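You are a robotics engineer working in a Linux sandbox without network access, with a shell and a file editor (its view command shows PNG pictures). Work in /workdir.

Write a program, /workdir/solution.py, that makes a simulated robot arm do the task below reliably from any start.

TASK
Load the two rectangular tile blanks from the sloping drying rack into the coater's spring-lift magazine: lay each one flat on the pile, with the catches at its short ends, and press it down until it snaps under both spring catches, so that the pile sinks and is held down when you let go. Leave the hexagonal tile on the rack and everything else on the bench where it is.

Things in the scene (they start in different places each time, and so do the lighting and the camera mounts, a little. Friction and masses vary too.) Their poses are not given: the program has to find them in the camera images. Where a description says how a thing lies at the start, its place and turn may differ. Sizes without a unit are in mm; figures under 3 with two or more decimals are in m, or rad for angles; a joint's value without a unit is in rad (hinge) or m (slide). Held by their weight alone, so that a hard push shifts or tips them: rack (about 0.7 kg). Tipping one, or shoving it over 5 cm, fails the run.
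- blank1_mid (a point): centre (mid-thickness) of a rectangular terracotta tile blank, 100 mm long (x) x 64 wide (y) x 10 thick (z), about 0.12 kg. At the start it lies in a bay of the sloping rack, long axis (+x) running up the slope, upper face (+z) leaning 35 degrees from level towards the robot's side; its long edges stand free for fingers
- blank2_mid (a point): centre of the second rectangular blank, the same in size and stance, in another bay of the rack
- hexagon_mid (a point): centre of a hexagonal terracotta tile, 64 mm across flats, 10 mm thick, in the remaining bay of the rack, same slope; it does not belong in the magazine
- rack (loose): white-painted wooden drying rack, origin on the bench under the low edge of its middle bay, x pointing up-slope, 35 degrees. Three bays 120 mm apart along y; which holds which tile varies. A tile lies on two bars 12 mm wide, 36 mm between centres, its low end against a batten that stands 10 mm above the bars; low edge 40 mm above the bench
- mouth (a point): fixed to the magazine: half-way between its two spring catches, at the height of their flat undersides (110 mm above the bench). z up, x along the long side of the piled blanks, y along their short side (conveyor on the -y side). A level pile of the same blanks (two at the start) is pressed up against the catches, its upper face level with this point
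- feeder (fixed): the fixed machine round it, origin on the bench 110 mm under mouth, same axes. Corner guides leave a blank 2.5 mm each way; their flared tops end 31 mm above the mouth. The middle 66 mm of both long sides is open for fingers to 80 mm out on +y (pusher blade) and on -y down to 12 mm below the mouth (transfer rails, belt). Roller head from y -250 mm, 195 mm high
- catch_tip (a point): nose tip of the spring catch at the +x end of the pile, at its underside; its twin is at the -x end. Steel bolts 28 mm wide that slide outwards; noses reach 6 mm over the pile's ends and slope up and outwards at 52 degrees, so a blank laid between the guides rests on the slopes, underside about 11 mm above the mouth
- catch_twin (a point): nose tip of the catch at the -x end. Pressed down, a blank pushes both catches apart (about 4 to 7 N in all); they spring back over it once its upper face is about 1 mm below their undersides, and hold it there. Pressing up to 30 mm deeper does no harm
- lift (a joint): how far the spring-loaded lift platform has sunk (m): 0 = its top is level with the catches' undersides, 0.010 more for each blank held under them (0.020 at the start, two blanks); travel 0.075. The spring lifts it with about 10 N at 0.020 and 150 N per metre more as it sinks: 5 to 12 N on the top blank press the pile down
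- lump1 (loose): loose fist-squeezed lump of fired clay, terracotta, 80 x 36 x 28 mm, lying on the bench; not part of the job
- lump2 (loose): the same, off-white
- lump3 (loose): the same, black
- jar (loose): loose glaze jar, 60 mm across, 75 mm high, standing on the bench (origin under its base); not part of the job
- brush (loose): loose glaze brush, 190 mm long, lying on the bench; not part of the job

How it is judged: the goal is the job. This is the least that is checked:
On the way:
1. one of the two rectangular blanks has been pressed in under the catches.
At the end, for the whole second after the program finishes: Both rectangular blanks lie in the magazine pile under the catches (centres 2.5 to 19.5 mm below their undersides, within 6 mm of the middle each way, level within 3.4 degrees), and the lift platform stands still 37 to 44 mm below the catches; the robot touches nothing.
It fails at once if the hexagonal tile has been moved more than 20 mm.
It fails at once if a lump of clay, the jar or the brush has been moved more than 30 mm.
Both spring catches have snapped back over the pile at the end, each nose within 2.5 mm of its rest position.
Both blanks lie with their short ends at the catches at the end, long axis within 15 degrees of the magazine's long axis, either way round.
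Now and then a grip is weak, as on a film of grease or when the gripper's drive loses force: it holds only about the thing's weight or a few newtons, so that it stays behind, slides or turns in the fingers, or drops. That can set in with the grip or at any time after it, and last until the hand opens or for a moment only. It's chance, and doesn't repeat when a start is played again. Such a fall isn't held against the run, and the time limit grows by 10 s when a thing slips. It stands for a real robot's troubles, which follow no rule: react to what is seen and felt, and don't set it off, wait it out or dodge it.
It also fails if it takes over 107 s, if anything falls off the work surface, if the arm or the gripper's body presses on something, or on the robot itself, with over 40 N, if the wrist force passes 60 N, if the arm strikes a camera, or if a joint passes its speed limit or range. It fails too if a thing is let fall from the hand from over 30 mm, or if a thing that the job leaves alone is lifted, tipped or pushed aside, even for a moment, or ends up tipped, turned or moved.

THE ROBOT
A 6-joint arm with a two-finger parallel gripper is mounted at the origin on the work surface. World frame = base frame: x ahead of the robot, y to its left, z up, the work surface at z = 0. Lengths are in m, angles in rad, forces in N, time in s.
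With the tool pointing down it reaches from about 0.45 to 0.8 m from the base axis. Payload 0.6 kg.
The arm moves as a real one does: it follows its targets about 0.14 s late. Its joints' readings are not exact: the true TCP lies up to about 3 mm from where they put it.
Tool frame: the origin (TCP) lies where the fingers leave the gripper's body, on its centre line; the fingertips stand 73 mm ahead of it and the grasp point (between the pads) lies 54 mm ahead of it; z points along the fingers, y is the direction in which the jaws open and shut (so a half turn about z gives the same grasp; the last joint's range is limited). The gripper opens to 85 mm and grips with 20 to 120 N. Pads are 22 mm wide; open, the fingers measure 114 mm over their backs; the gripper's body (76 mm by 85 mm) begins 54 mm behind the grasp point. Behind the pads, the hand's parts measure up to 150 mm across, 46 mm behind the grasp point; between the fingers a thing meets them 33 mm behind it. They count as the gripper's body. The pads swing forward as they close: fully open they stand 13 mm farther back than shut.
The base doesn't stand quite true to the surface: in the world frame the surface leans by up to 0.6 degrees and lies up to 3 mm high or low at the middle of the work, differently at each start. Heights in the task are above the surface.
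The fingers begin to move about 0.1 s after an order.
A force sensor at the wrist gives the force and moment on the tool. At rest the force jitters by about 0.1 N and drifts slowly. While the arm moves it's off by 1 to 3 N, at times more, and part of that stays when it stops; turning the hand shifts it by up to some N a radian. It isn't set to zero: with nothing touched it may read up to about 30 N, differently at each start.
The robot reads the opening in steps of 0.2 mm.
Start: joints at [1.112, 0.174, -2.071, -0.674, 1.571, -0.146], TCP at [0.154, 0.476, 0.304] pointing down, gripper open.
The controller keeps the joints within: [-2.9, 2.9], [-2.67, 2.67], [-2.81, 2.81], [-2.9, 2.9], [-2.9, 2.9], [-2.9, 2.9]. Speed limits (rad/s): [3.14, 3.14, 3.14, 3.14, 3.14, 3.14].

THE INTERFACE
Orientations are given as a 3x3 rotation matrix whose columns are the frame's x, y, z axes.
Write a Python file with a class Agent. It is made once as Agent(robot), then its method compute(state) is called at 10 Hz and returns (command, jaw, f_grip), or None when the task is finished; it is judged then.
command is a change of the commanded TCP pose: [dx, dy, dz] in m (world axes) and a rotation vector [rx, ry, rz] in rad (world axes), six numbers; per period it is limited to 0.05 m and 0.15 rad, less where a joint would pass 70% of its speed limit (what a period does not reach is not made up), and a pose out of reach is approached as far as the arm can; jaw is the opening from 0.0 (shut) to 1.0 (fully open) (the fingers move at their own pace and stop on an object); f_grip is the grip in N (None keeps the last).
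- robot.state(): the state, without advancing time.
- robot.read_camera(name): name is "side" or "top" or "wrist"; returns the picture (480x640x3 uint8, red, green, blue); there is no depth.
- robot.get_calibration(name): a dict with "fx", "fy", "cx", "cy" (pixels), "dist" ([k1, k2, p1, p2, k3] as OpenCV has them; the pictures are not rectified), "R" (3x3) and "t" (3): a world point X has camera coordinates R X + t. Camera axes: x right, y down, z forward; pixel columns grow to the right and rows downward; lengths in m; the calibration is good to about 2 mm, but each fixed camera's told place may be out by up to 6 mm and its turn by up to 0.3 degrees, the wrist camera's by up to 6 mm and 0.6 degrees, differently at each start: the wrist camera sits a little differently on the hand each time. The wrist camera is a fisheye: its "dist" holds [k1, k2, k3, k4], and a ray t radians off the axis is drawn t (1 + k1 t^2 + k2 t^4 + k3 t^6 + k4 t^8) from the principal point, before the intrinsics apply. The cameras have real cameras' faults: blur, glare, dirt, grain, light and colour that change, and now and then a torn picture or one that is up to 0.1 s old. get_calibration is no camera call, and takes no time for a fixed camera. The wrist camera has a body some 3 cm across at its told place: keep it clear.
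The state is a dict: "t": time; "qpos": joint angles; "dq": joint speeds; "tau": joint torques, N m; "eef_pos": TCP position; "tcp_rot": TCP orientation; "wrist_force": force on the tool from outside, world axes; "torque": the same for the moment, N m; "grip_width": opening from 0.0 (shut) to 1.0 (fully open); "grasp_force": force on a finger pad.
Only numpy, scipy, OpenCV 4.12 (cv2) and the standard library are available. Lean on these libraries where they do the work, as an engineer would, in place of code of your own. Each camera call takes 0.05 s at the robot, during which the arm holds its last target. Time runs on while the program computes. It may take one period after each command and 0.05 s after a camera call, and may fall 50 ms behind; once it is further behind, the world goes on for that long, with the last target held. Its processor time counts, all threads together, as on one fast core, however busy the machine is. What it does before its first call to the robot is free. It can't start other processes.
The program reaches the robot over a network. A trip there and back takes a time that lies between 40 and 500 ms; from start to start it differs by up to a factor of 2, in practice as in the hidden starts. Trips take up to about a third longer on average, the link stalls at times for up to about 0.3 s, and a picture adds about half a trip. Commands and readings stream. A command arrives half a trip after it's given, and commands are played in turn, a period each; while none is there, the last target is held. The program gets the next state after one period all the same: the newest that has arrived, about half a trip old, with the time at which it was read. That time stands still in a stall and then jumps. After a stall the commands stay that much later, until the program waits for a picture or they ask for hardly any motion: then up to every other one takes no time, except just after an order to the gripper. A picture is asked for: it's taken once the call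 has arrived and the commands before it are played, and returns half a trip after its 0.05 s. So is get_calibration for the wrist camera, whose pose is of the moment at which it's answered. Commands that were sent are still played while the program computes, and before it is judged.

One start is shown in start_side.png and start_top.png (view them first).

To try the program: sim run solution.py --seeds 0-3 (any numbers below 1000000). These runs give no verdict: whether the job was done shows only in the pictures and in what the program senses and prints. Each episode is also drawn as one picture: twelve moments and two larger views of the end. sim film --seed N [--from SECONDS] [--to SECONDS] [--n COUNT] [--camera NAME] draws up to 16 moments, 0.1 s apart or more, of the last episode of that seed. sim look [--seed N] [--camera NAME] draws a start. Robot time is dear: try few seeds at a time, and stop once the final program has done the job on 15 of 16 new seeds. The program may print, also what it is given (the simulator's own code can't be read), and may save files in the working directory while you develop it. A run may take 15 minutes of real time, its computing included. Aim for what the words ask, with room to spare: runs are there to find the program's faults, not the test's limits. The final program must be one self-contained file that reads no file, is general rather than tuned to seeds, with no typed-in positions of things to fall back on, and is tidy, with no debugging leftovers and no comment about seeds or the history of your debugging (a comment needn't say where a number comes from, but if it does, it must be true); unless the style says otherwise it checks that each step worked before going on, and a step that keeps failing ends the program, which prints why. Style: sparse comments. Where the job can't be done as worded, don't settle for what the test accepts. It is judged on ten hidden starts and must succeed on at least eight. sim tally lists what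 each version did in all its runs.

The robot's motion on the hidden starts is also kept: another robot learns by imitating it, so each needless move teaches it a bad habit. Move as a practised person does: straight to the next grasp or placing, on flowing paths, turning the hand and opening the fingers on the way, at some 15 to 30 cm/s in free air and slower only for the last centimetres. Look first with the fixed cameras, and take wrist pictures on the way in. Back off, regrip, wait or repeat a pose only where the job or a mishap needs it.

View /workdir/start_side.png

View /workdir/start_top.png

```bash
cd /workdir; ls -la; sim --help; sim run --help; sim film --help; sim look --help; nproc; python3 -c "import cv2,scipy,numpy;print(cv2.__version__,scipy.__version__,numpy.__version__)"
```

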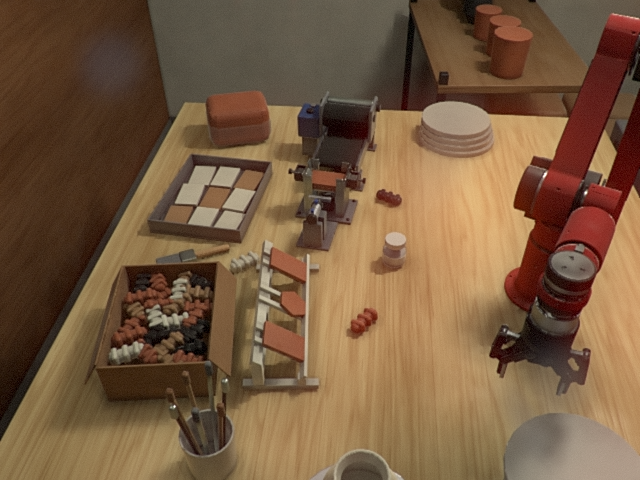

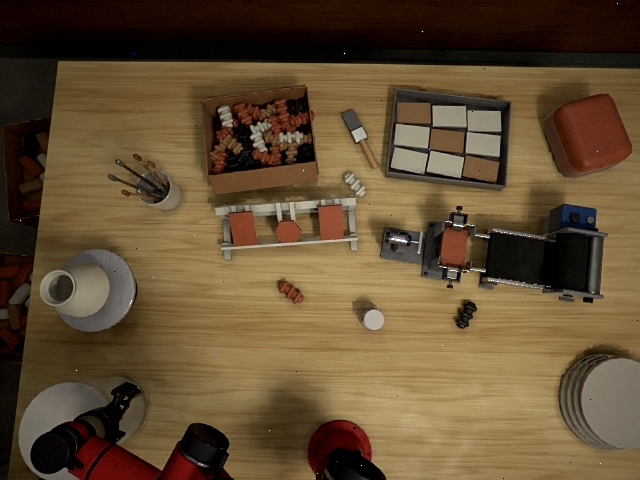

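```text
total 884
drwxr-xr-x  3 agent agent   4096 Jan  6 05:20 .
drwxr-xr-x 23 root  root    4096 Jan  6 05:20 ..
drwxr-xr-x  2 agent agent   4096 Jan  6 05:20 pics
-rw-r--r--  1 agent agent 459424 Jan  1  1970 start_side.png
-rw-r--r--  1 agent agent 428993 Jan  1  1970 start_top.png
usage: sim [-h] {run,look,film,tally} ...

positional arguments:
  {run,look,film,tally}

options:
  -h, --help            show this help message and exit
usage: sim run [-h] [--seeds SEEDS] [--film] program

positional arguments:
  program

options:
  -h, --help     show this help message and exit
  --seeds SEEDS
  --film
usage: sim film [-h] [--seed SEED] [--from START] [--to STOP] [--n N]
                [--camera CAMERA]

options:
  -h, --help       show this help message and exit
  --seed SEED
  --from START
  --to STOP
  --n N
  --camera CAMERA
usage: sim look [-h] [--seed SEED] [--camera CAMERA]

options:
  -h, --help       show this help message and exit
  --seed SEED
  --camera CAMERA
4
4.12.0 1.16.1 2.3.5
```

```bash
cd /workdir; mkdir -p d; cat > grab.py <<'E'
import numpy as np, cv2, pickle, time, os
class Agent:
    def __init__(s, robot):
        s.r=robot; s.n=0
    def compute(s, st):
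        d={'st':st}
        for c in ('top','side','wrist'):
            d[c]=s.r.read_camera(c); d[c+'_cal']=s.r.get_calibration(c)
            print(c, s.r.state()['t'])
        k=len([f for f in os.listdir('d') if f.startswith('s')])
        pickle.dump(d,open('d/s%d.pkl'%k,'wb'))
        if k==0:
            print(st)
        for c in ('top','side','wrist'): print(d[c+'_cal'])
        return None
E
time sim run grab.py --seeds 0-1; ls -R . | head -30; sim look --seed 2; sim tally
```

```text
seed 0: ran (2.04 s)
  peaks (forces smoothed over 0.04 s; joint_speed as a share of its limit): {'wrist_N': 0.05, 'joint_speed': 0.0}
  printed:
    top 0.1583
    side 0.3917
    wrist 0.6917
    {'t': 0.0, 'qpos': array([ 1.11171809,  0.17371598, -2.08002867, -0.66857348,  1.57082018,
           -0.14621116]), 'dq': array([ 1.26701909e-03, -9.86423968e-04, -1.22225982e-03, -1.09760161e-04,
           -6.73818341e-04,  5.68283850e-05]), 'tau': array([-2.12980355e-02, -2.43866152e+01,  1.57277545e+01, -4.70048397e+00,
           -1.26603043e-02,  2.13421071e-02]), 'eef_pos': array([0.15256573, 0.47202149, 0.29884073]), 'tcp_rot': array([[ 0.30859876,  0.95117084, -0.00639097],
           [ 0.95108602, -0.30865775, -0.01287548],
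           [-0.01421941, -0.002105  , -0.99989668]]), 'wrist_force': array([  5.47766142,  10.72039572, -17.96893114]), 'torque': array([ 0.27931061, -0.33557979, -0.11380531]), 'grasp_force': 0.0, 'grip_width': 0.9990632318501171}
    {'fx': 431.4, 'fy': 430.9333333333333, 'cx': 329.1466666666667, 'cy': 240.1, 'dist': array([-5.457e-02,  6.415e-02,  2.800e-04, -1.000e-05, -2.073e-02]), 'R': array([[-0.00733571, -0.99996666, -0.00358589],
           [-0.9929653 ,  0.00770805, -0.11815459],
           [ 0.11817829,  0.00269392, -0.99298874]]), 't': array([0.01742239, 0.55663979, 1.16882864])}
    {'fx': 608.8, 'fy': 608.8, 'cx': 326.9666666666667, 'cy': 256.03333333333336, 'dist': array([-0.0193,  0.    ,  0.    ,  0.    ,  0.    ]), 'R': array([[-0.99246504, -0.12155032,  0.01544868],
           [-0.09161278,  0.65240692, -0.75231131],
           [ 0.08136486, -0.74805797, -0.65862663]]), 't': array([0.54585499, 0.10818194, 1.45964922])}
    {'fx': 247.98000000000002, 'fy': 248.108, 'cx': 318.444, 'cy': 239.408, 'dist': array([-0.02317,  0.00144, -0.00121, -0.00016]), 'R': array([[ 0.95093566, -0.3093835 , -0.00179446],
           [-0.29371688, -0.90457417,  0.30899185],
           [-0.0972202 , -0.29330431, -0.95106299]]), 't': array([-0.0072994 ,  0.43160566,  0.52632203])}
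seed 1: ran (2.26 s)
  peaks (forces smoothed over 0.04 s; joint_speed as a share of its limit): {'wrist_N': 0.04, 'joint_speed': 0.0}
  printed:
    top 0.2
    side 0.475
    wrist 0.8917
    {'fx': 431.4, 'fy': 430.9333333333333, 'cx': 329.1466666666667, 'cy': 240.1, 'dist': array([-5.457e-02,  6.415e-02,  2.800e-04, -1.000e-05, -2.073e-02]), 'R': array([[-0.0203898 , -0.99979111, -0.00141192],
           [-0.99276564,  0.02041361, -0.11832016],
           [ 0.11832427, -0.00101082, -0.99297449]]), 't': array([0.03778759, 0.55042601, 1.18975938])}
    {'fx': 608.8, 'fy': 608.8, 'cx': 326.9666666666667, 'cy': 256.03333333333336, 'dist': array([-0.0193,  0.    ,  0.    ,  0.    ,  0.    ]), 'R': array([[-0.99585046, -0.0906463 , -0.00806905],
           [-0.05359738,  0.65585491, -0.75298184],
           [ 0.07354715, -0.74942483, -0.65799182]]), 't': array([0.54761297, 0.08060517, 1.48364135])}
    {'fx': 247.98000000000002, 'fy': 248.108, 'cx': 318.444, 'cy': 239.408, 'dist': array([-0.02317,  0.00144, -0.00121, -0.00016]), 'R': array([[ 0.95095881, -0.30931466, -0.00133305],
           [-0.29410268, -0.90550921,  0.30587035],
           [-0.09581728, -0.29047805, -0.95207224]]), 't': array([-0.00789693,  0.43575471,  0.52704314])}
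2 run
.:
d
grab.py
pics
start_side.png
start_top.png

./d:
s0.pkl
s1.pkl

./pics:
picture: /workdir/pics/look_1.png
version 1, grab.py: 2 runs, on seeds 0-1; peak wrist force 0 N, highest fall 0 mm, largest shift of a thing to be left alone 0 mm
The program as it stands hasn't run.

real	0m5.712s
user	0m0.024s
sys	0m0.008s
```

```bash
cd /workdir; sed -i '/print/d; /if k==0/d' grab.py; sim run grab.py --seeds 2-11 >/dev/null; cat > v.py <<'E'
import pickle,cv2,numpy as np
D=[pickle.load(open(f'd/s{i}.pkl','rb')) for i in range(12)]
for c in('top','side'):
    im=np.vstack([np.hstack([D[r*3+k][c] for k in range(3)]) for r in range(4)])
    cv2.imwrite(f'pics/all_{c}.png',im[...,::-1])
cv2.imwrite('pics/w.png',D[0]['wrist'][...,::-1])
d=D[0];c=d['wrist_cal'];R=d['st']['tcp_rot'];p=d['st']['eef_pos']
for d in D:
  c=d['wrist_cal'];R=d['st']['tcp_rot'];p=d['st']['eef_pos']
  print(R.T@(-c['R'].T@c['t']-p), (R.T@c['R'].T).round(3).ravel())
E
python3 v.py
```

View /workdir/pics/all_top.png

View /workdir/pics/all_side.png

View /workdir/pics/w.png

```text
[ 0.07606337  0.00882868 -0.06945628] [-0.001 -0.955 -0.295  1.    -0.001  0.    -0.    -0.295  0.955]
[ 0.0760897   0.00882516 -0.06951358] [-0.001 -0.955 -0.295  1.    -0.001  0.    -0.    -0.295  0.955]
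[ 0.07606233  0.00882284 -0.06944629] [-0.001 -0.955 -0.295  1.    -0.001  0.    -0.    -0.295  0.955]
[ 0.07602951  0.00881495 -0.06932839] [-0.001 -0.955 -0.296  1.    -0.001  0.    -0.    -0.296  0.955]
[ 0.07608927  0.00882833 -0.06951494] [-0.001 -0.955 -0.295  1.    -0.001  0.    -0.    -0.295  0.955]
[ 0.07601137  0.0088203  -0.06926925] [-0.001 -0.955 -0.296  1.    -0.001  0.    -0.    -0.296  0.955]
[ 0.07606284  0.00882047 -0.06944727] [-0.001 -0.955 -0.295  1.    -0.001  0.    -0.    -0.295  0.955]
[ 0.07601527  0.00881511 -0.06928418] [-0.001 -0.955 -0.296  1.    -0.001  0.    -0.    -0.296  0.955]
[ 0.07606884  0.00881959 -0.06945817] [-0.001 -0.955 -0.295  1.    -0.001  0.    -0.    -0.295  0.955]
[ 0.07608533  0.00882518 -0.06950319] [-0.001 -0.955 -0.295  1.    -0.001  0.    -0.    -0.295  0.955]
[ 0.07602874  0.00882056 -0.06934328] [-0.001 -0.955 -0.296  1.    -0.001  0.    -0.    -0.296  0.955]
[ 0.0760899   0.00882631 -0.0695236 ] [-0.001 -0.955 -0.295  1.    -0.001  0.    -0.    -0.295  0.955]
```

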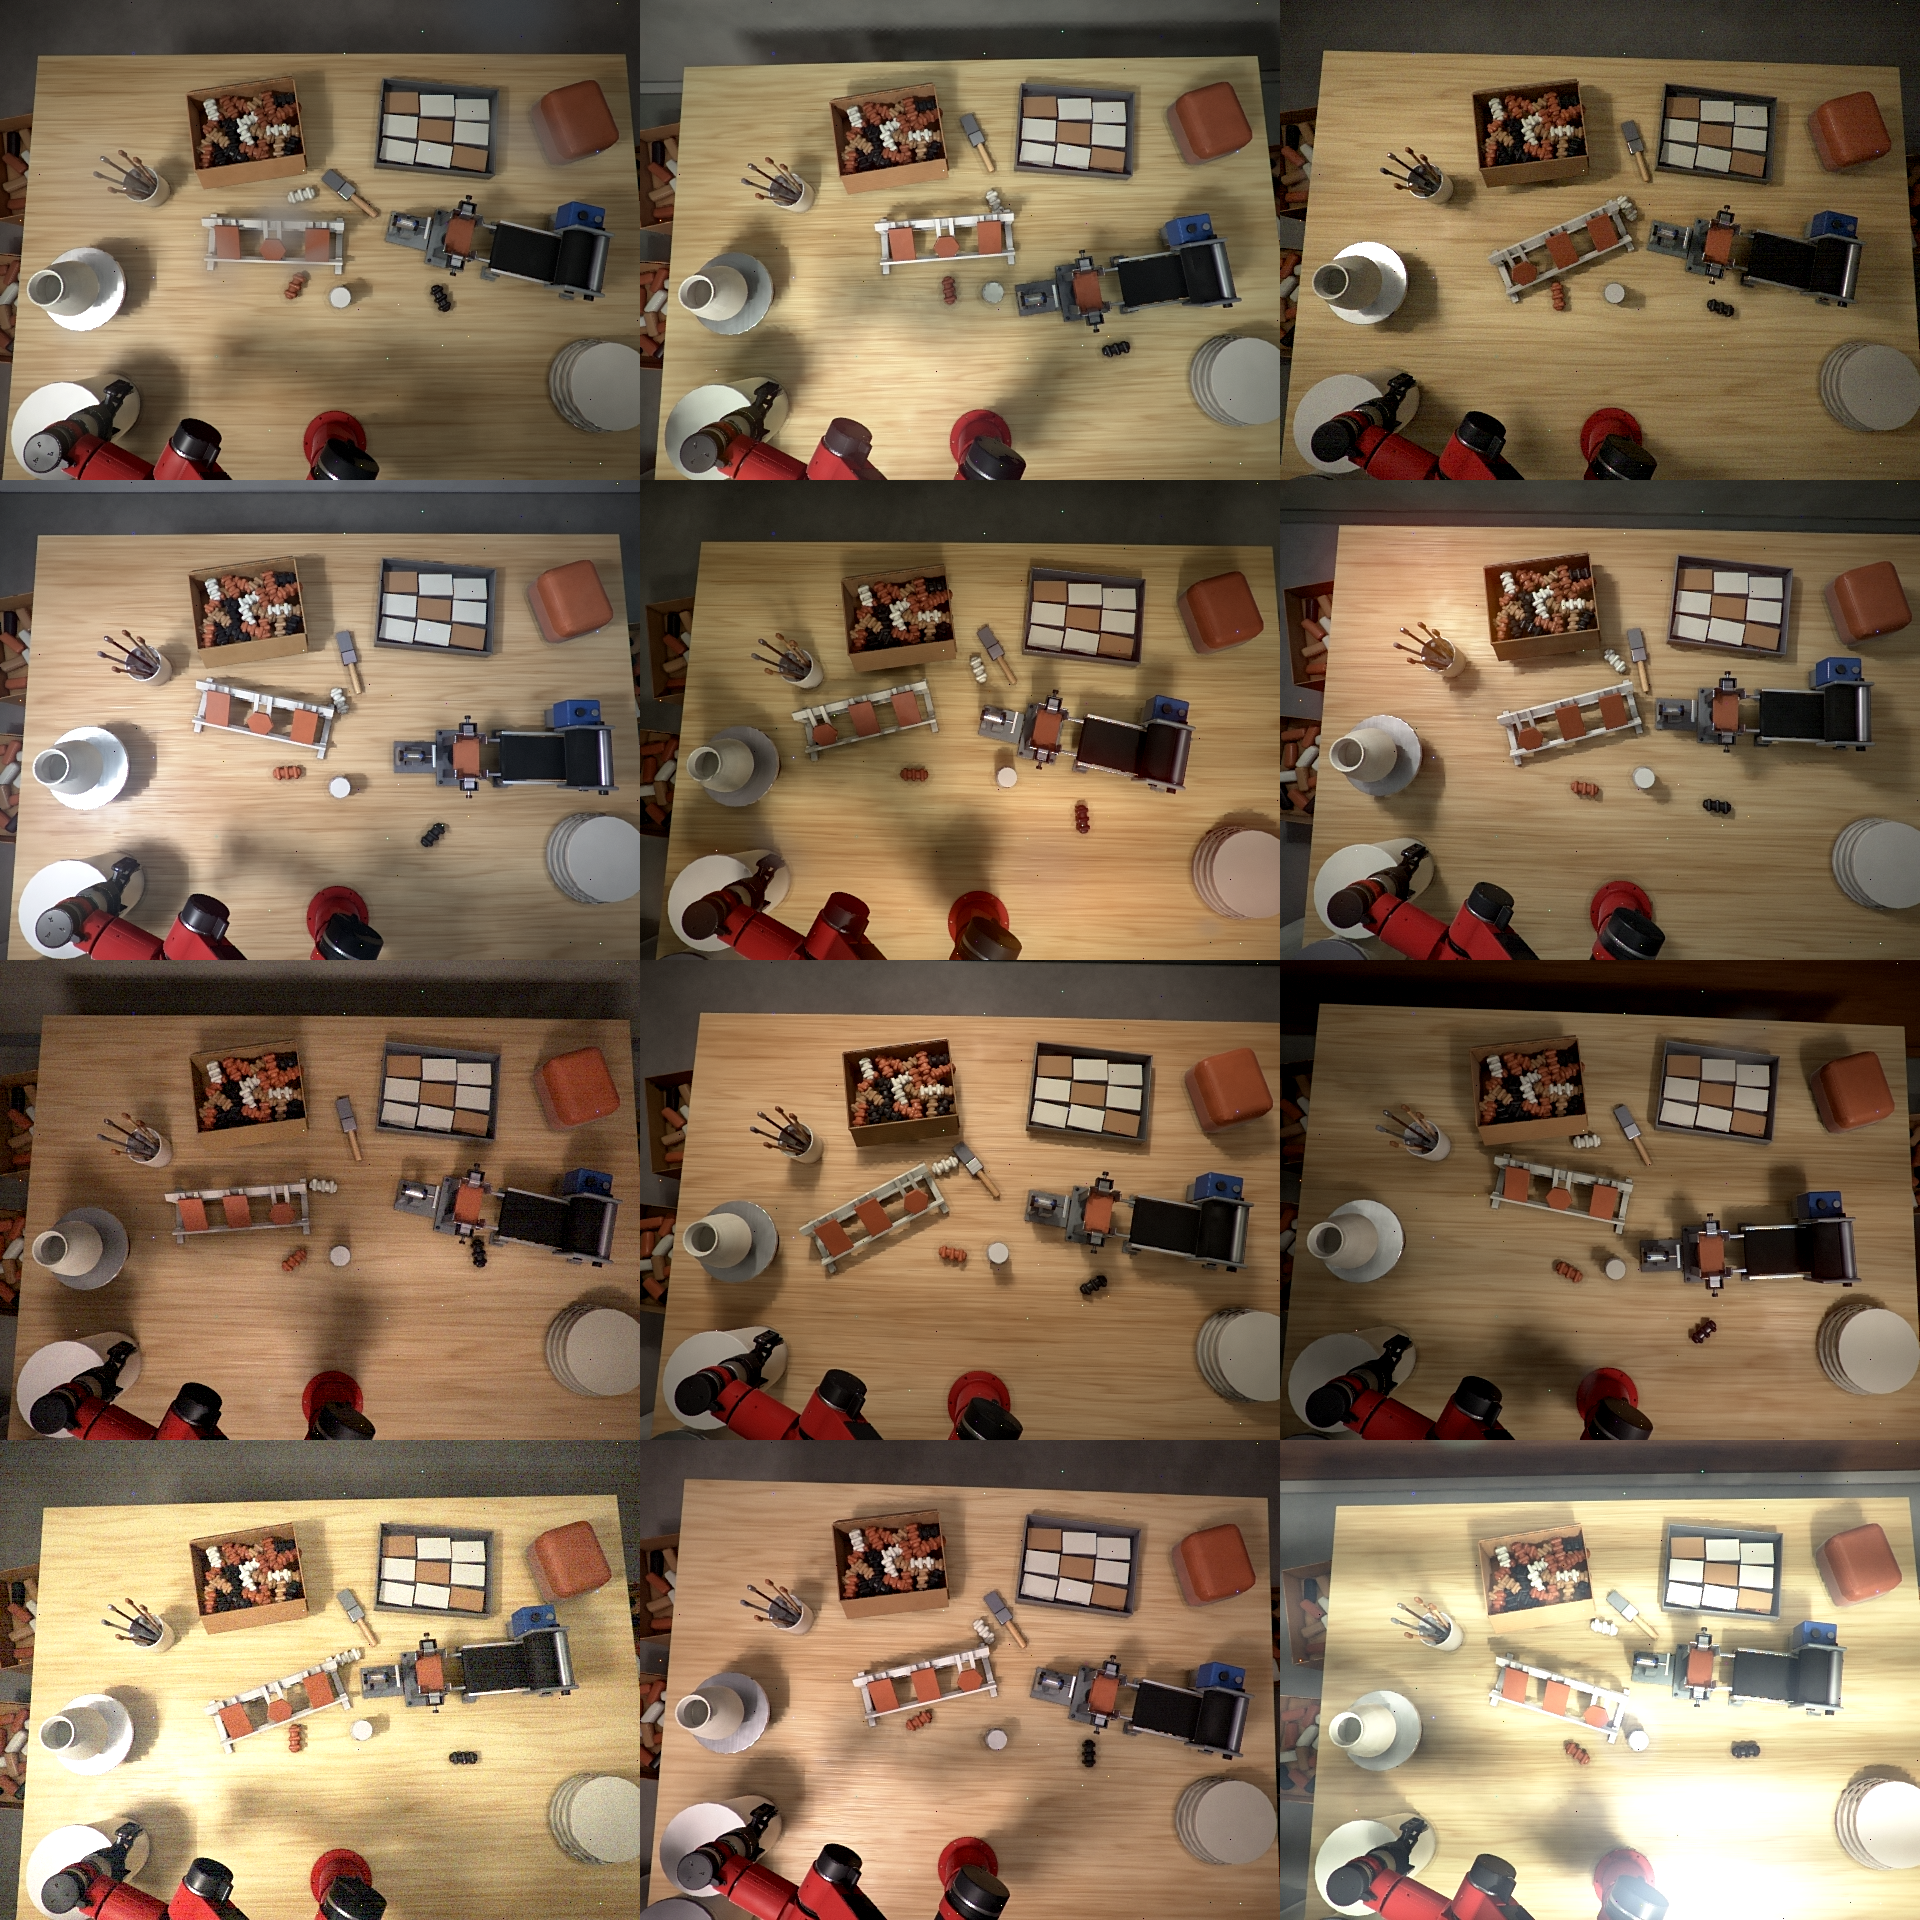

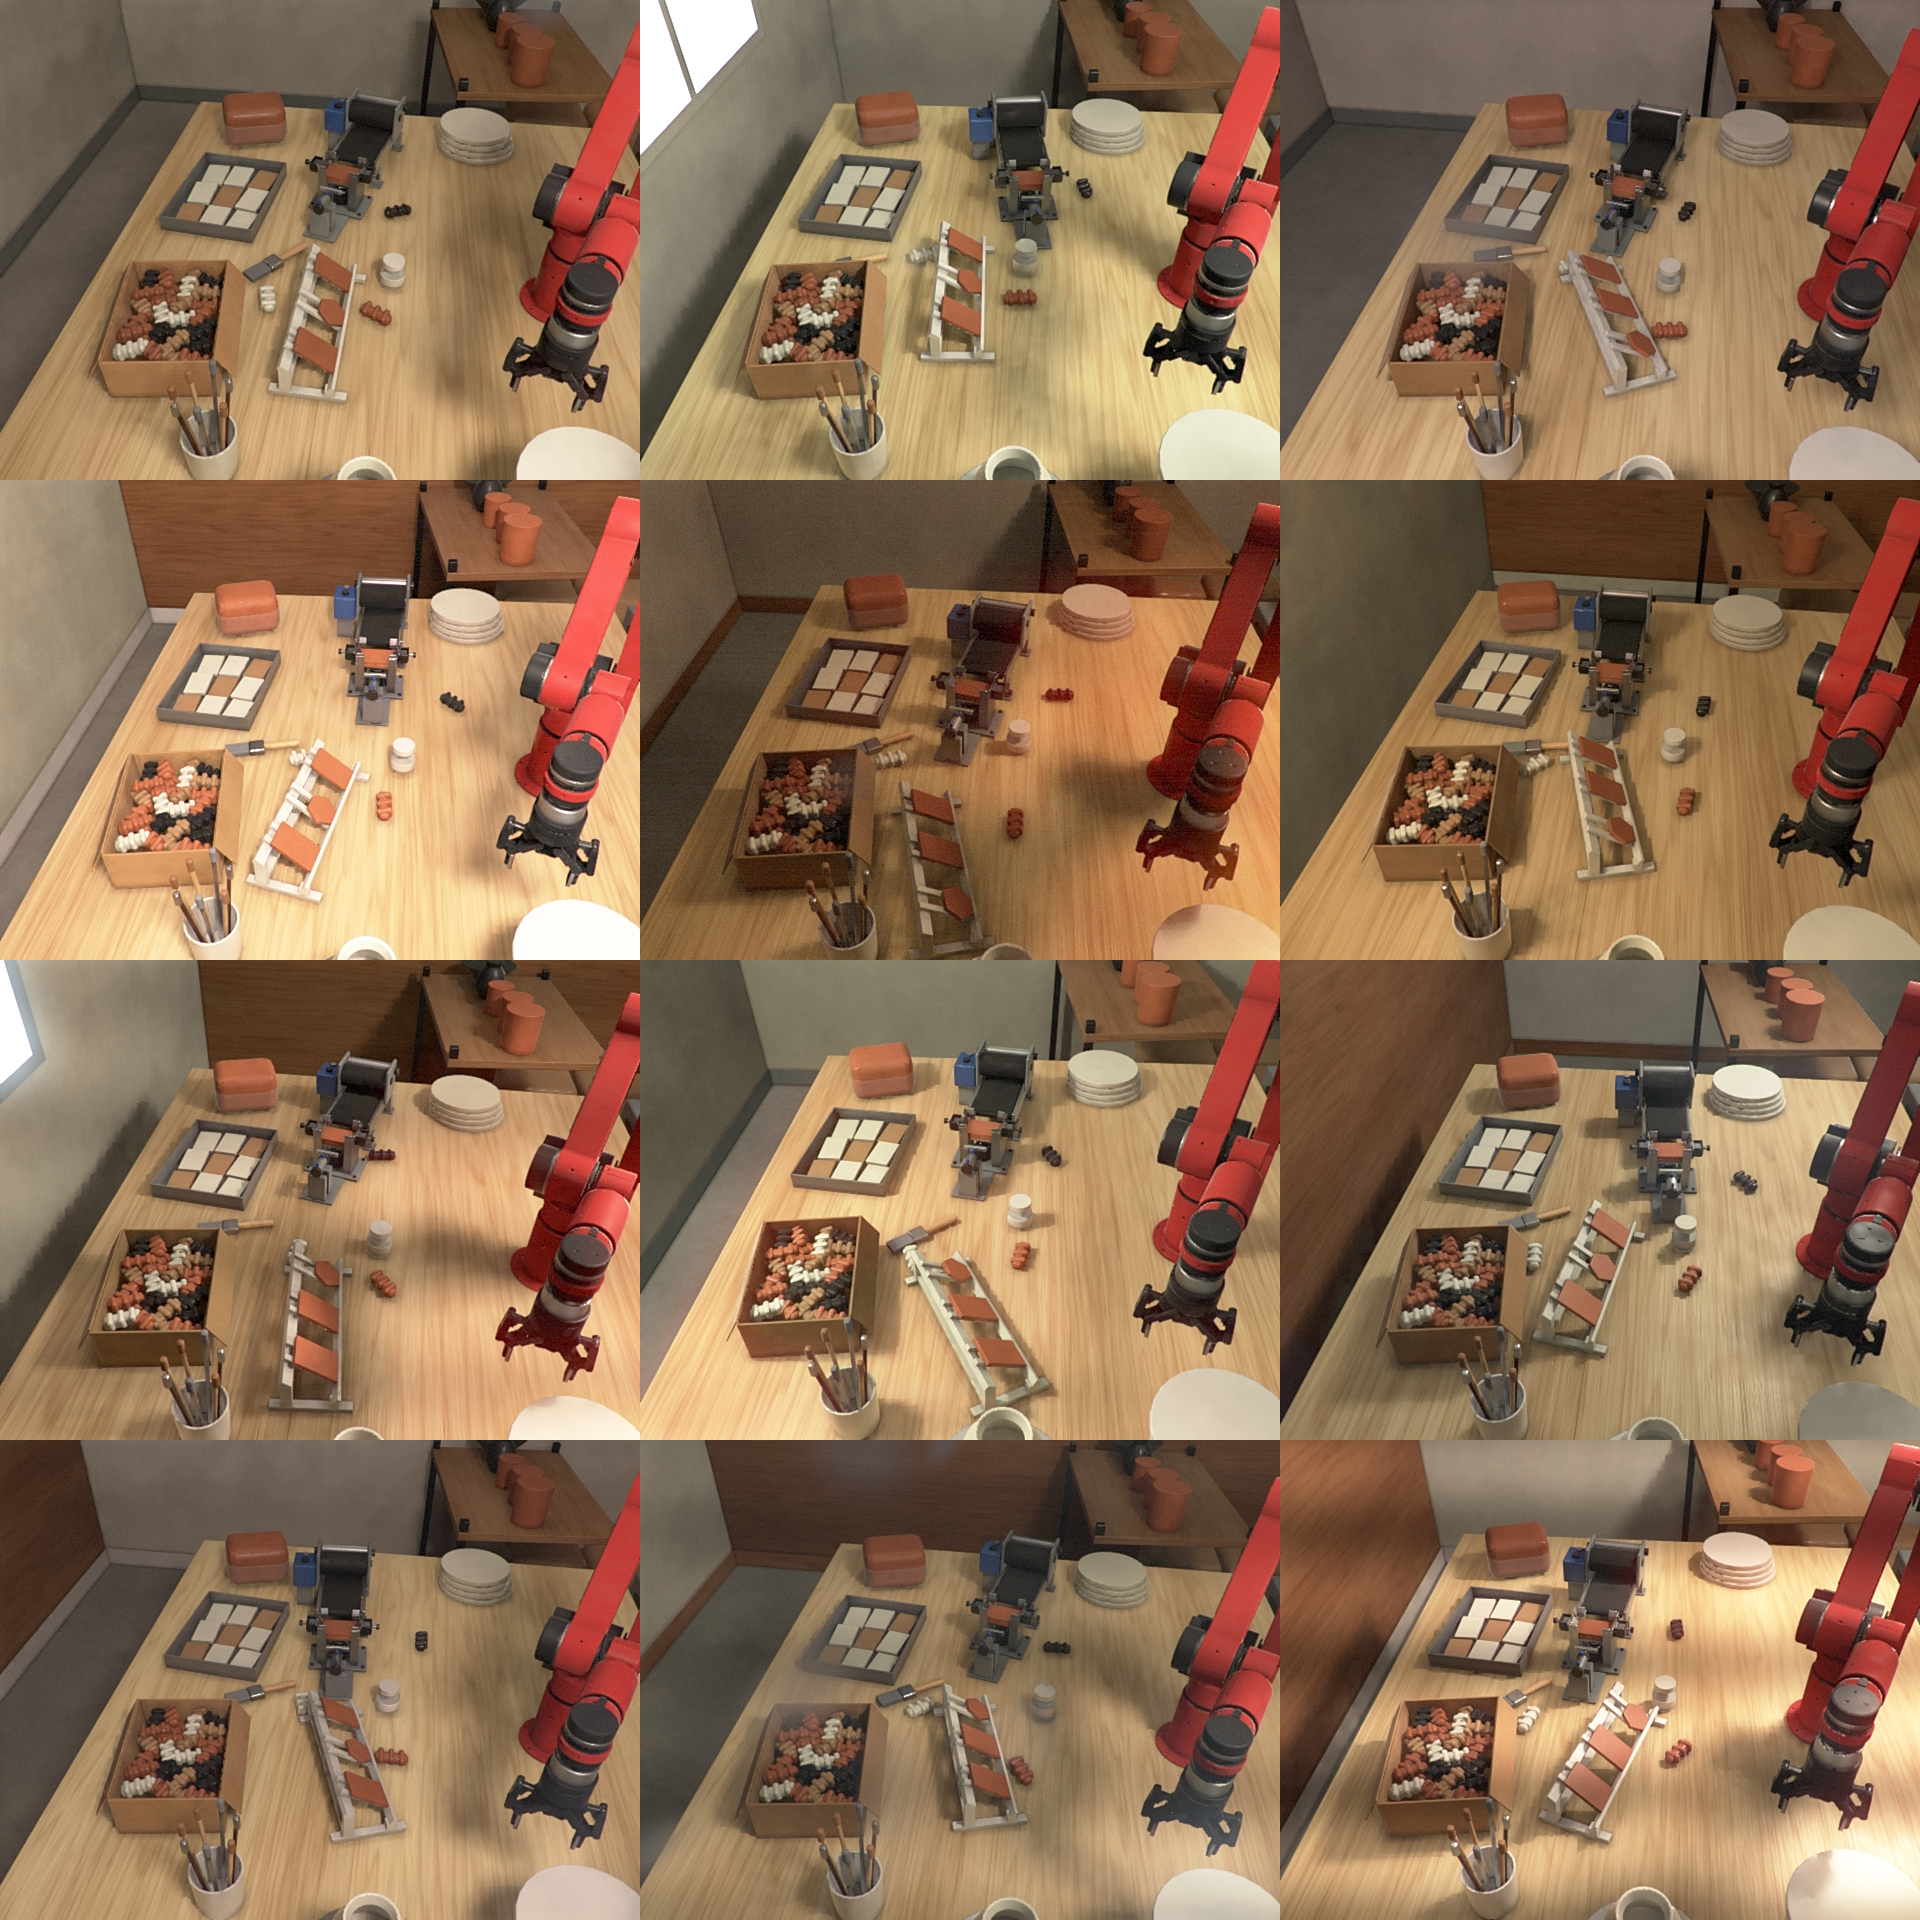

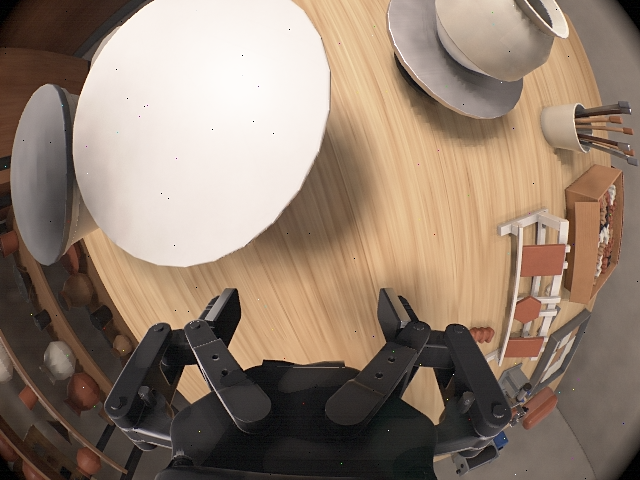

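```bash
cd /workdir; cat > v.py <<'E'
import pickle,cv2,numpy as np
D=[pickle.load(open(f'd/s{i}.pkl','rb')) for i in range(12)]
def red(im):
    f=cv2.GaussianBlur(im.astype(np.float32),(0,0),0.8)+8
    l=np.log(f); return l[...,0]-l[...,1], l[...,1]-l[...,2]
rows=[]
for r in range(6):
    row=[]
    for k in range(2):
        d=D[r*2+k]
        a,b=red(d['top'][150:370,130:640]); 
        row+= [np.clip(a*255,0,255), np.clip((a-0.5*b)*320+50,0,255)]
    rows.append(np.hstack(row))
cv2.imwrite('pics/red.png',np.vstack(rows).astype(np.uint8))
d=D[3]
cv2.imwrite('pics/z.png',np.vstack([cv2.resize(d['top'][170:340,170:570],None,fx=4,fy=4,interpolation=cv2.INTER_CUBIC),cv2.resize(d['side'][80:420,150:550],None,fx=4,fy=4,interpolation=cv2.INTER_CUBIC)])[...,::-1])
E
python3 v.py
```

View /workdir/pics/red.png

View /workdir/pics/z.png

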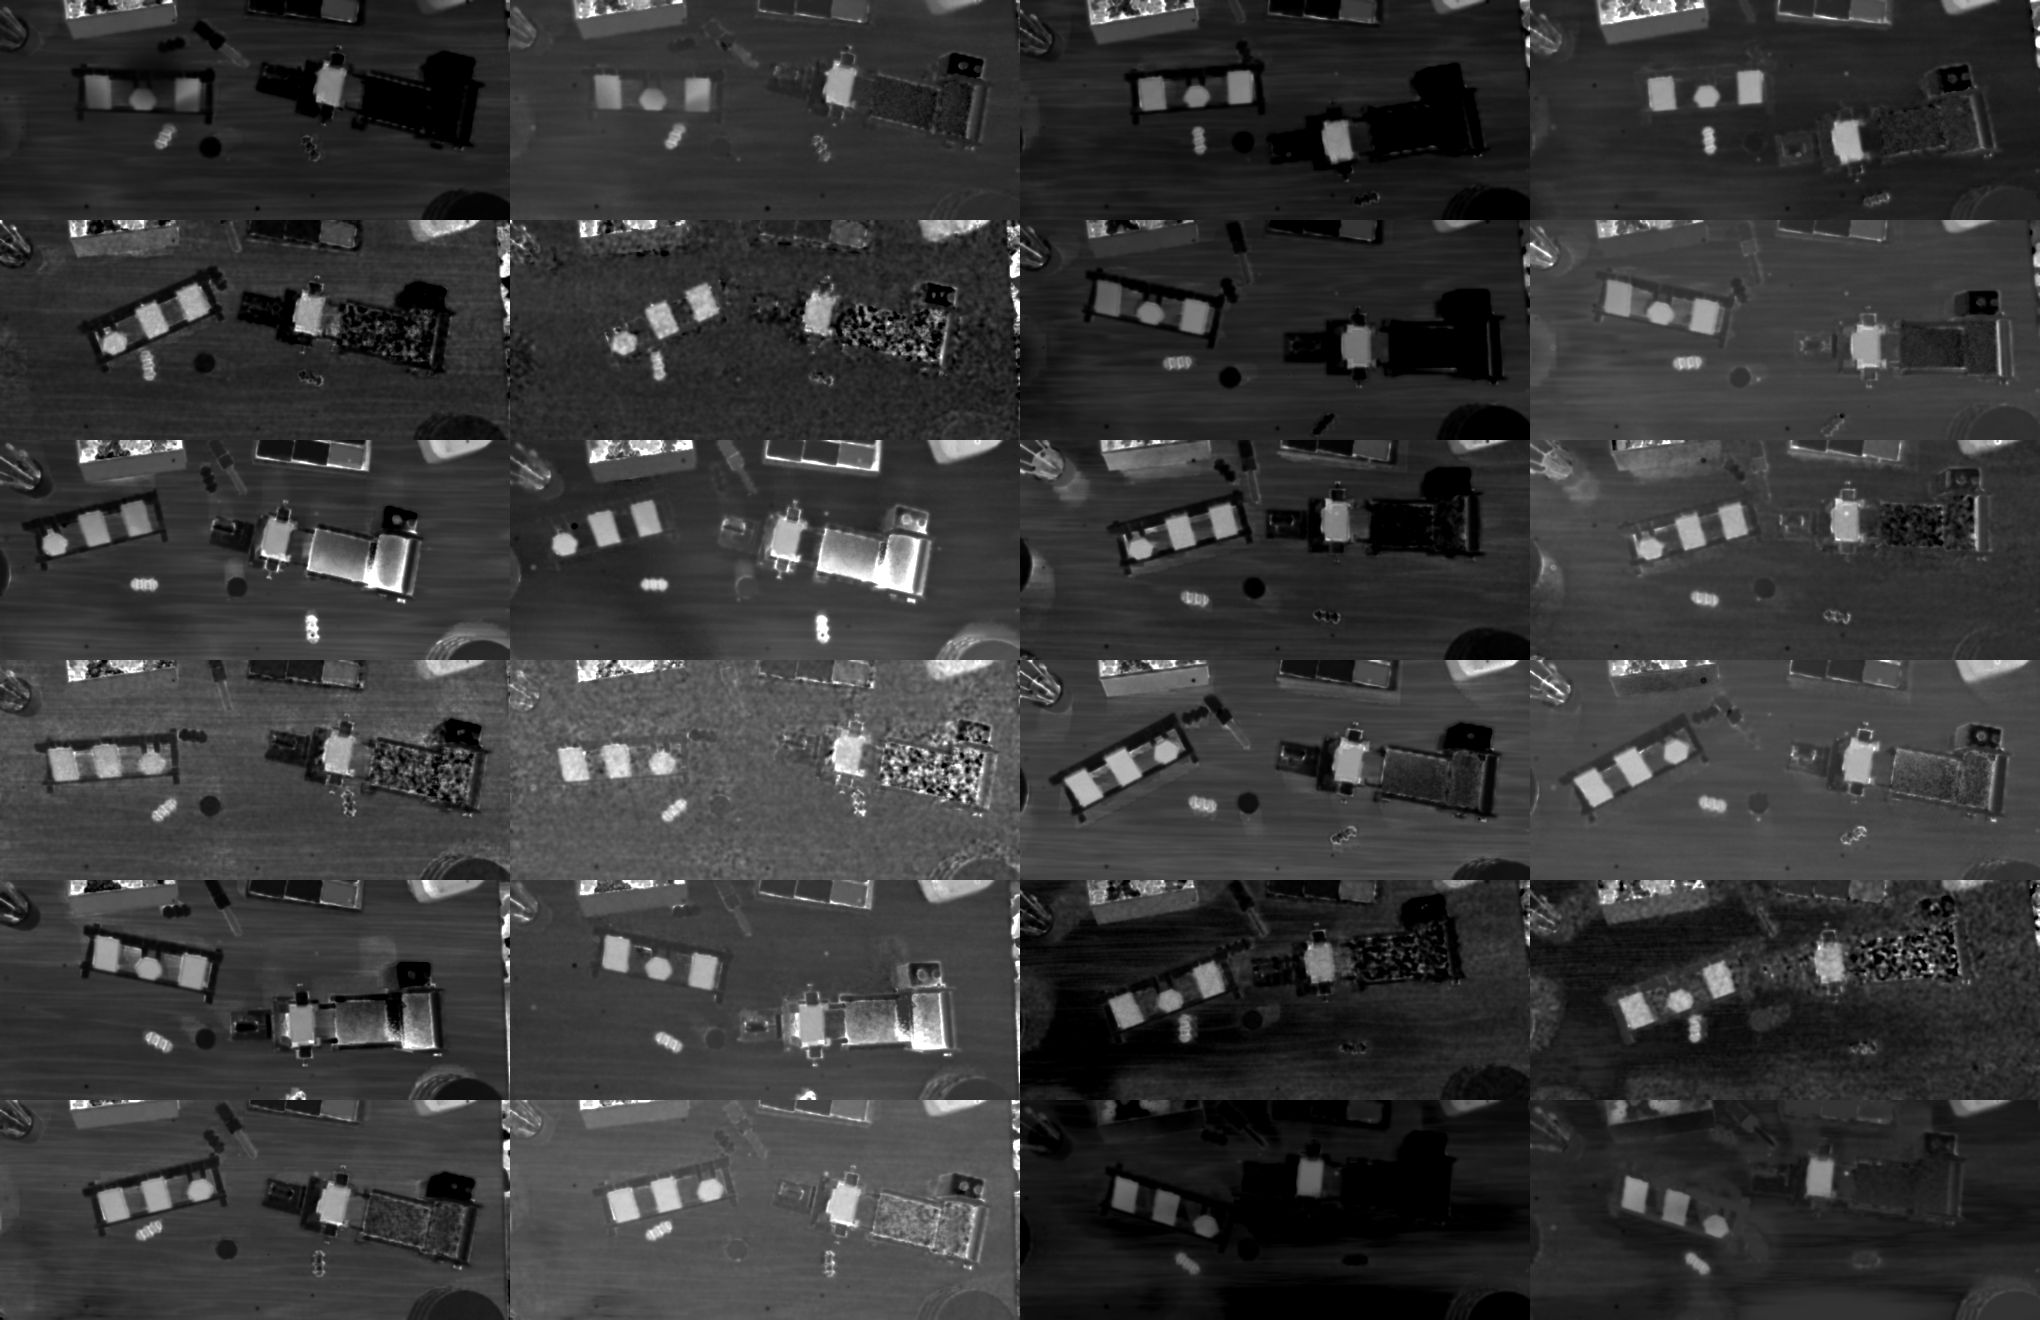

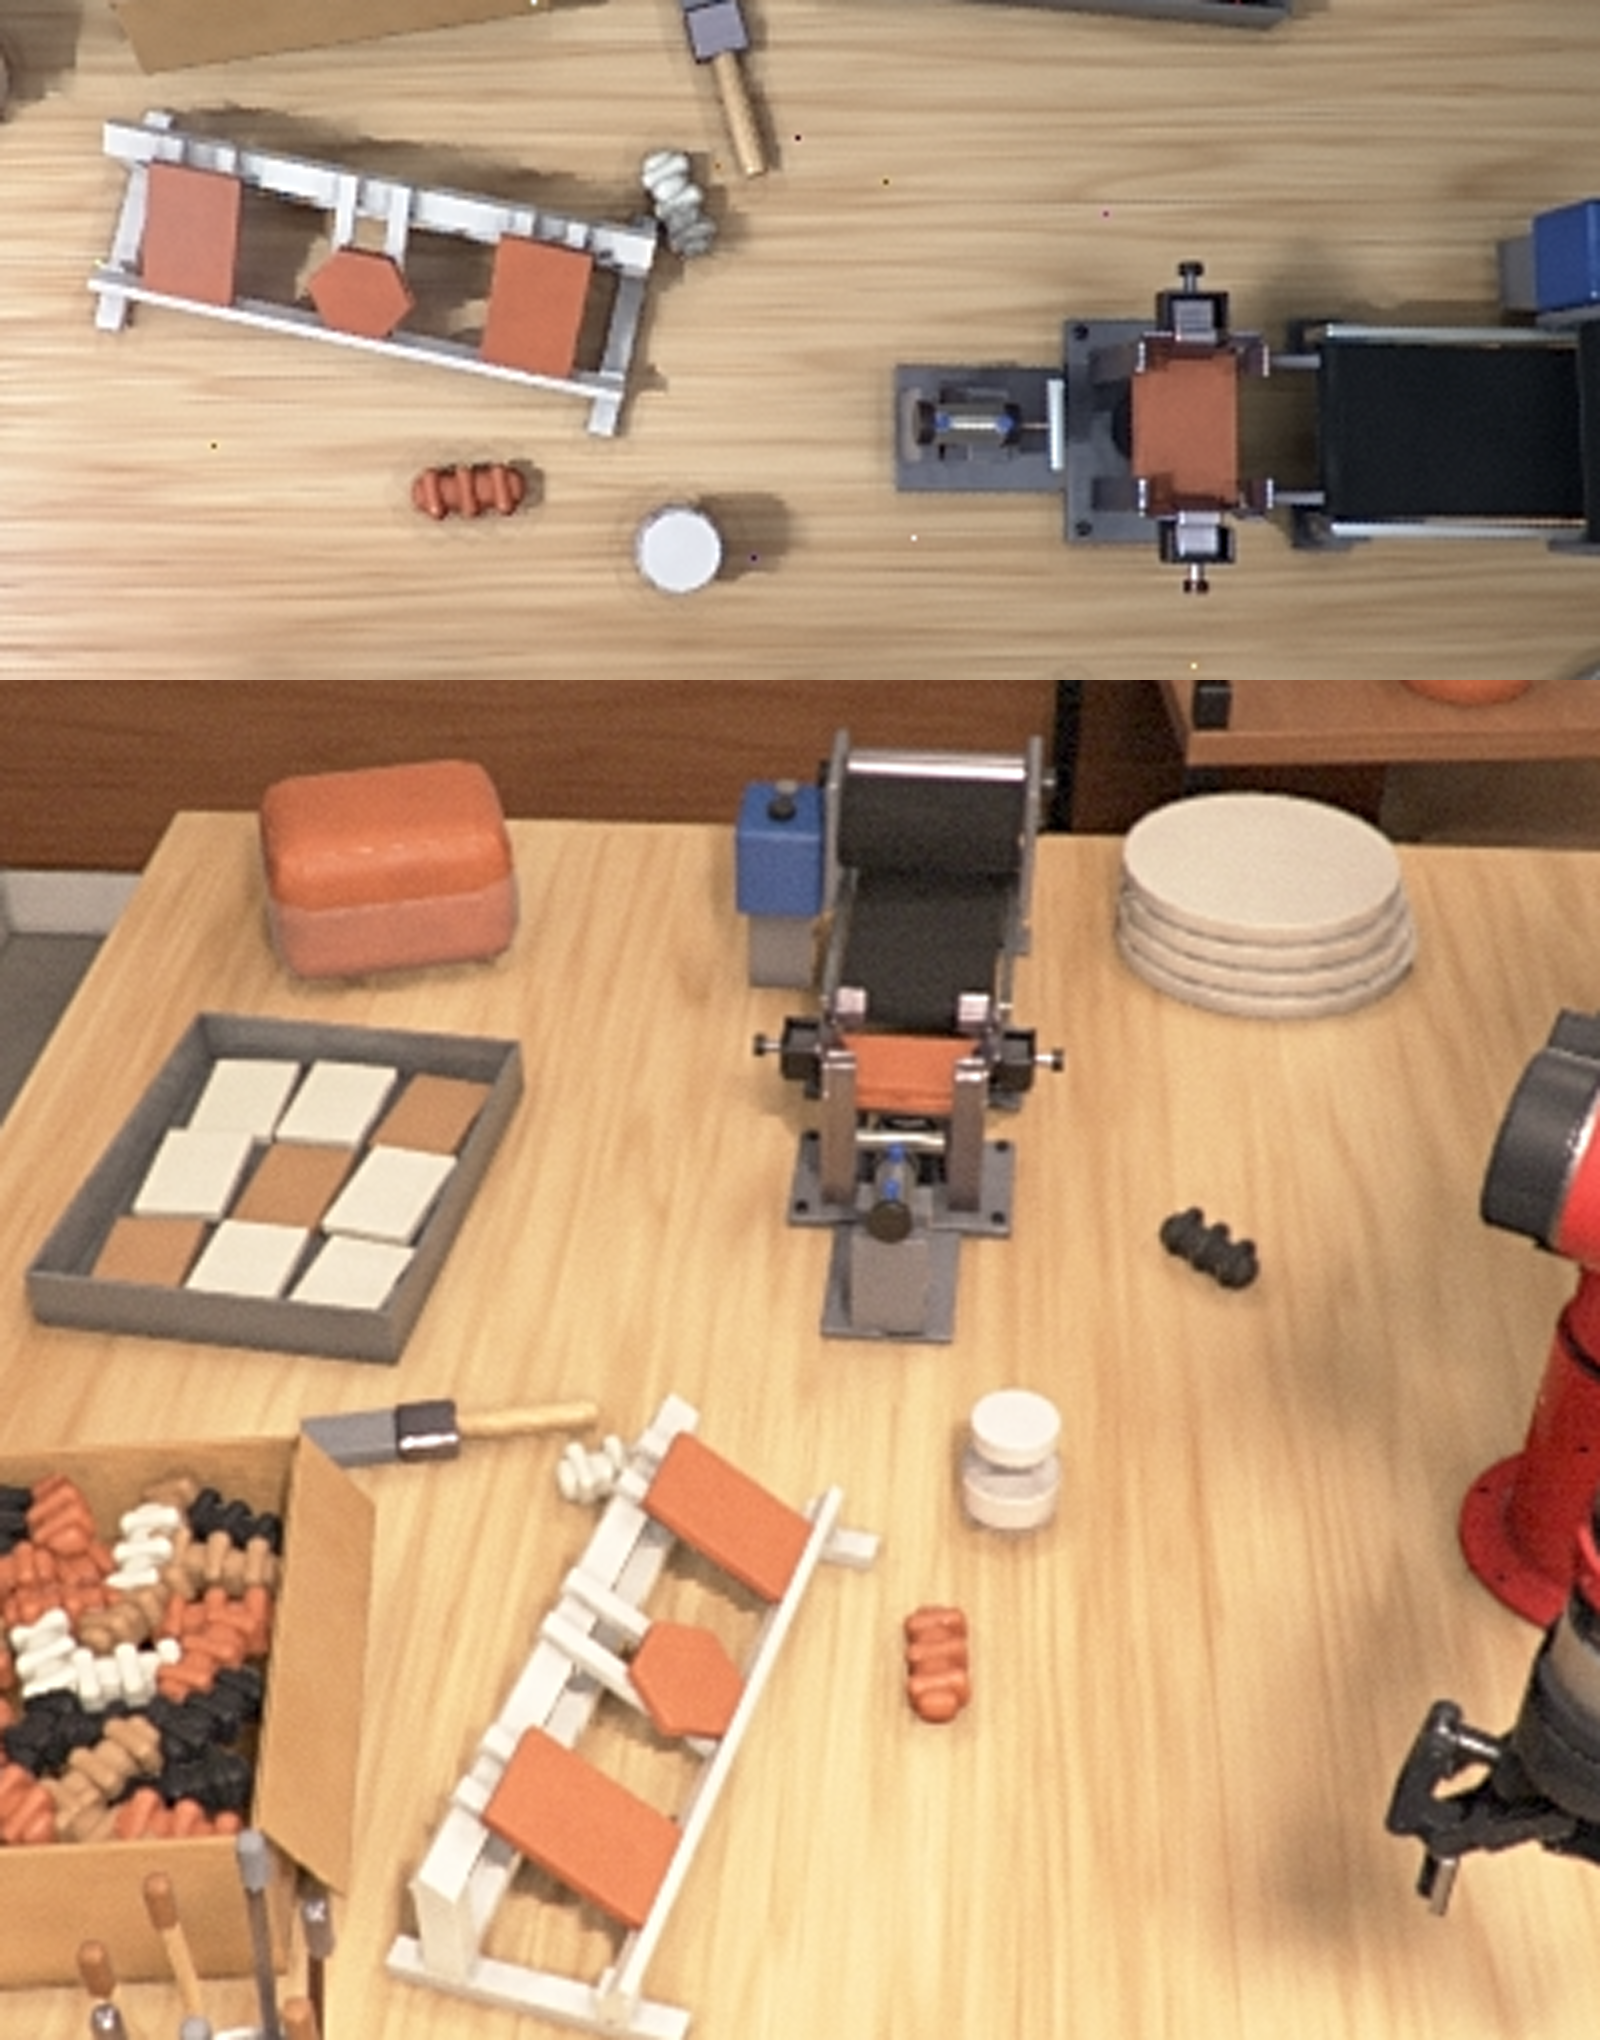

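```bash
cd /workdir; cat > vis0.py <<'E'
import numpy as np, cv2
from scipy.spatial.transform import Rotation
L,W,T=0.100,0.064,0.010
SLOPE=np.radians(35); BAY=0.120; MOUTH_Z=0.110
FACE_Z=0.040+L/2*np.sin(SLOPE)+T*np.cos(SLOPE)
def rot(v): return Rotation.from_rotvec(v).as_matrix()
def yawed(a): return rot([0,0,a])
class View:
    def __init__(s,image,cal,fisheye=False):
        s.image,s.fisheye=image,fisheye
        s.R,s.t=np.array(cal['R']),np.array(cal['t'])
        s.K=np.array([[cal['fx'],0,cal['cx']],[0,cal['fy'],cal['cy']],[0,0,1]]); s.dist=np.array(cal['dist'],float)
        s.rgb=cv2.GaussianBlur(image.astype(np.float32),(0,0),0.7)
        r,g=s.rgb[...,0],s.rgb[...,1]
        s.red=(r-g)/(r+g+40)
    def project(s,X):
        X=np.asarray(X,float); P=X.reshape(-1,3)@s.R.T+s.t
        if s.fisheye:
            r=np.hypot(P[:,0],P[:,1])+1e-12; a=np.arctan2(r,P[:,2]); k=s.dist;a2=a*a
            xy=P[:,:2]*(a*(1+a2*(k[0]+a2*(k[1]+a2*(k[2]+a2*k[3]))))/r)[:,None]
        else:
            k=s.dist; xy=P[:,:2]/P[:,2:]; r2=np.minimum((xy**2).sum(1),1.2)
            xy=xy*(1+r2*(k[0]+r2*(k[1]+r2*k[4])))[:,None]
        return (xy*[s.K[0,0],s.K[1,1]]+s.K[:2,2]).reshape(X.shape[:-1]+(2,))
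    def sample(s,layer,uv):
        return cv2.remap(layer,uv.astype(np.float32),None,cv2.INTER_LINEAR,borderMode=cv2.BORDER_REPLICATE)
CELL=0.003
GX,GY=np.arange(0.2,0.95,CELL),np.arange(-0.65,0.7,CELL)
def plan(view,z):
    X=np.stack(np.broadcast_arrays(GX[:,None],GY[None],z),-1)
    return view.sample(view.red,view.project(X))
def stamp(polys,yaw,half):
    n=int(half/CELL); im=np.zeros((2*n+1,2*n+1),np.uint8)
    for p in polys:
        q=p@yawed(yaw)[:2,:2].T/CELL+n
        cv2.fillPoly(im,[np.round(q[:,::-1]*16).astype(np.int32)],255,cv2.LINE_AA,4)
    a=im.astype(np.float32)/255
    ring=cv2.dilate(a,np.ones((11,11)))-a
    return a/a.sum()-ring/ring.sum()
def rect(l,w): return np.array([[l,w],[-l,w],[-l,-w],[l,-w]])/2
HEX=np.array([[np.sin(a)*np.cos(SLOPE),np.cos(a)] for a in np.arange(6)*np.pi/3])*W/np.sqrt(3)
def shifted(im,d):
    return cv2.warpAffine(im,np.float32([[1,0,-d[1]/CELL],[0,1,-d[0]/CELL]]),im.shape[::-1],borderValue=-1)
def find_rack(top):
    im=plan(top,FACE_Z); best=(-9,)
    for yaw in np.radians(np.arange(-60,61,4)):
        b=cv2.filter2D(im,-1,stamp([rect(L*np.cos(SLOPE)-.003,W-.003)],yaw,0.075))
        h=cv2.filter2D(im,-1,stamp([HEX*.95],yaw,0.06))
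        R=yawed(yaw)[:2,:2]
        B=[shifted(b,R@[0,k*BAY]) for k in(-1,0,1)]
        H=[shifted(h,R@[-(L-W)/2*np.cos(SLOPE),k*BAY]) for k in(-1,0,1)]
        for k in range(3):
            parts=[H[i] if i==k else B[i] for i in range(3)]
            sc=sum(parts)+np.minimum.reduce(parts)
            _,v,_,(j,i)=cv2.minMaxLoc(sc)
            if v>best[0]: best=(v,GX[i],GY[j],yaw,k)
    return best
def find_pile(top,side,away):
    a,b=plan(top,MOUTH_Z),plan(side,MOUTH_Z); best=(-9,)
    far=np.hypot(GX[:,None]-away[0],GY[None]-away[1])>0.2
    for yaw in np.radians(np.arange(-60,61,4)):
        k=stamp([rect(L-.008,W-.003)],yaw,0.08)
        p,q=cv2.filter2D(a,-1,k),cv2.filter2D(b,-1,k)
        sc=(p+np.minimum(p,q))*far
        _,v,_,(j,i)=cv2.minMaxLoc(sc)
        if v>best[0]: best=(v,GX[i],GY[j],yaw,sc)
    sc=best[4].copy(); sc[np.hypot(GX[:,None]-best[1],GY[None]-best[2])<0.08]=0
    return best[:4]+(sc.max(),)
if __name__=='__main__':
    import pickle,time
    cv2.setNumThreads(1)
    for i in range(12):
        d=pickle.load(open(f'd/s{i}.pkl','rb')); t=time.time()
        top,side=View(d['top'],d['top_cal']),View(d['side'],d['side_cal'])
        r=find_rack(top); p=find_pile(top,side,r[1:3])
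        print(i,np.round(r,3),np.round(p,3),round(time.time()-t,2), d['st']['eef_pos'].round(4))
E
python3 vis0.py
```

```text
0 [ 0.371  0.545  0.166 -0.07   1.   ] [ 0.242  0.557 -0.326 -0.279  0.103] 0.81 [0.1526 0.472  0.2988]
1 [0.569 0.548 0.091 0.07  1.   ] [ 0.258  0.401 -0.278  0.349  0.134] 0.77 [0.1539 0.4749 0.2998]
2 [0.702 0.524 0.142 0.419 2.   ] [ 0.263  0.539 -0.275 -0.14   0.157] 0.81 [0.1526 0.472  0.2988]
3 [ 0.496  0.551  0.199 -0.209  1.   ] [ 0.211  0.434 -0.341  0.279  0.13 ] 0.82 [0.1526 0.4721 0.296 ]
4 [0.543 0.557 0.325 0.279 2.   ] [ 0.219  0.428 -0.449  1.047  0.148] 0.82 [0.154  0.4749 0.2998]
5 [0.659 0.524 0.145 0.279 2.   ] [ 0.205  0.554 -0.269  0.14   0.148] 0.82 [0.1526 0.472  0.296 ]
6 [0.52  0.524 0.262 0.07  0.   ] [ 0.218  0.548 -0.35  -0.279  0.131] 0.83 [0.1525 0.472  0.2988]
7 [0.662 0.497 0.295 0.489 0.   ] [ 0.225  0.521 -0.299 -0.14   0.155] 0.81 [0.1526 0.4721 0.296 ]
8 [ 0.595  0.566  0.142 -0.209  1.   ] [ 0.202  0.401 -0.263  0.279  0.15 ] 0.8 [0.1525 0.472  0.2988]
9 [0.658 0.494 0.163 0.349 1.   ] [ 0.232  0.566 -0.245  0.14   0.107] 0.83 [0.154  0.4749 0.2998]
10 [0.652 0.512 0.13  0.279 0.   ] [ 0.253  0.497 -0.344 -0.279  0.095] 0.78 [0.1526 0.4721 0.296 ]
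11 [ 0.446  0.497  0.184 -0.279  0.   ] [ 0.209  0.581 -0.209 -0.07   0.096] 0.82 [0.154  0.4748 0.3028]
```

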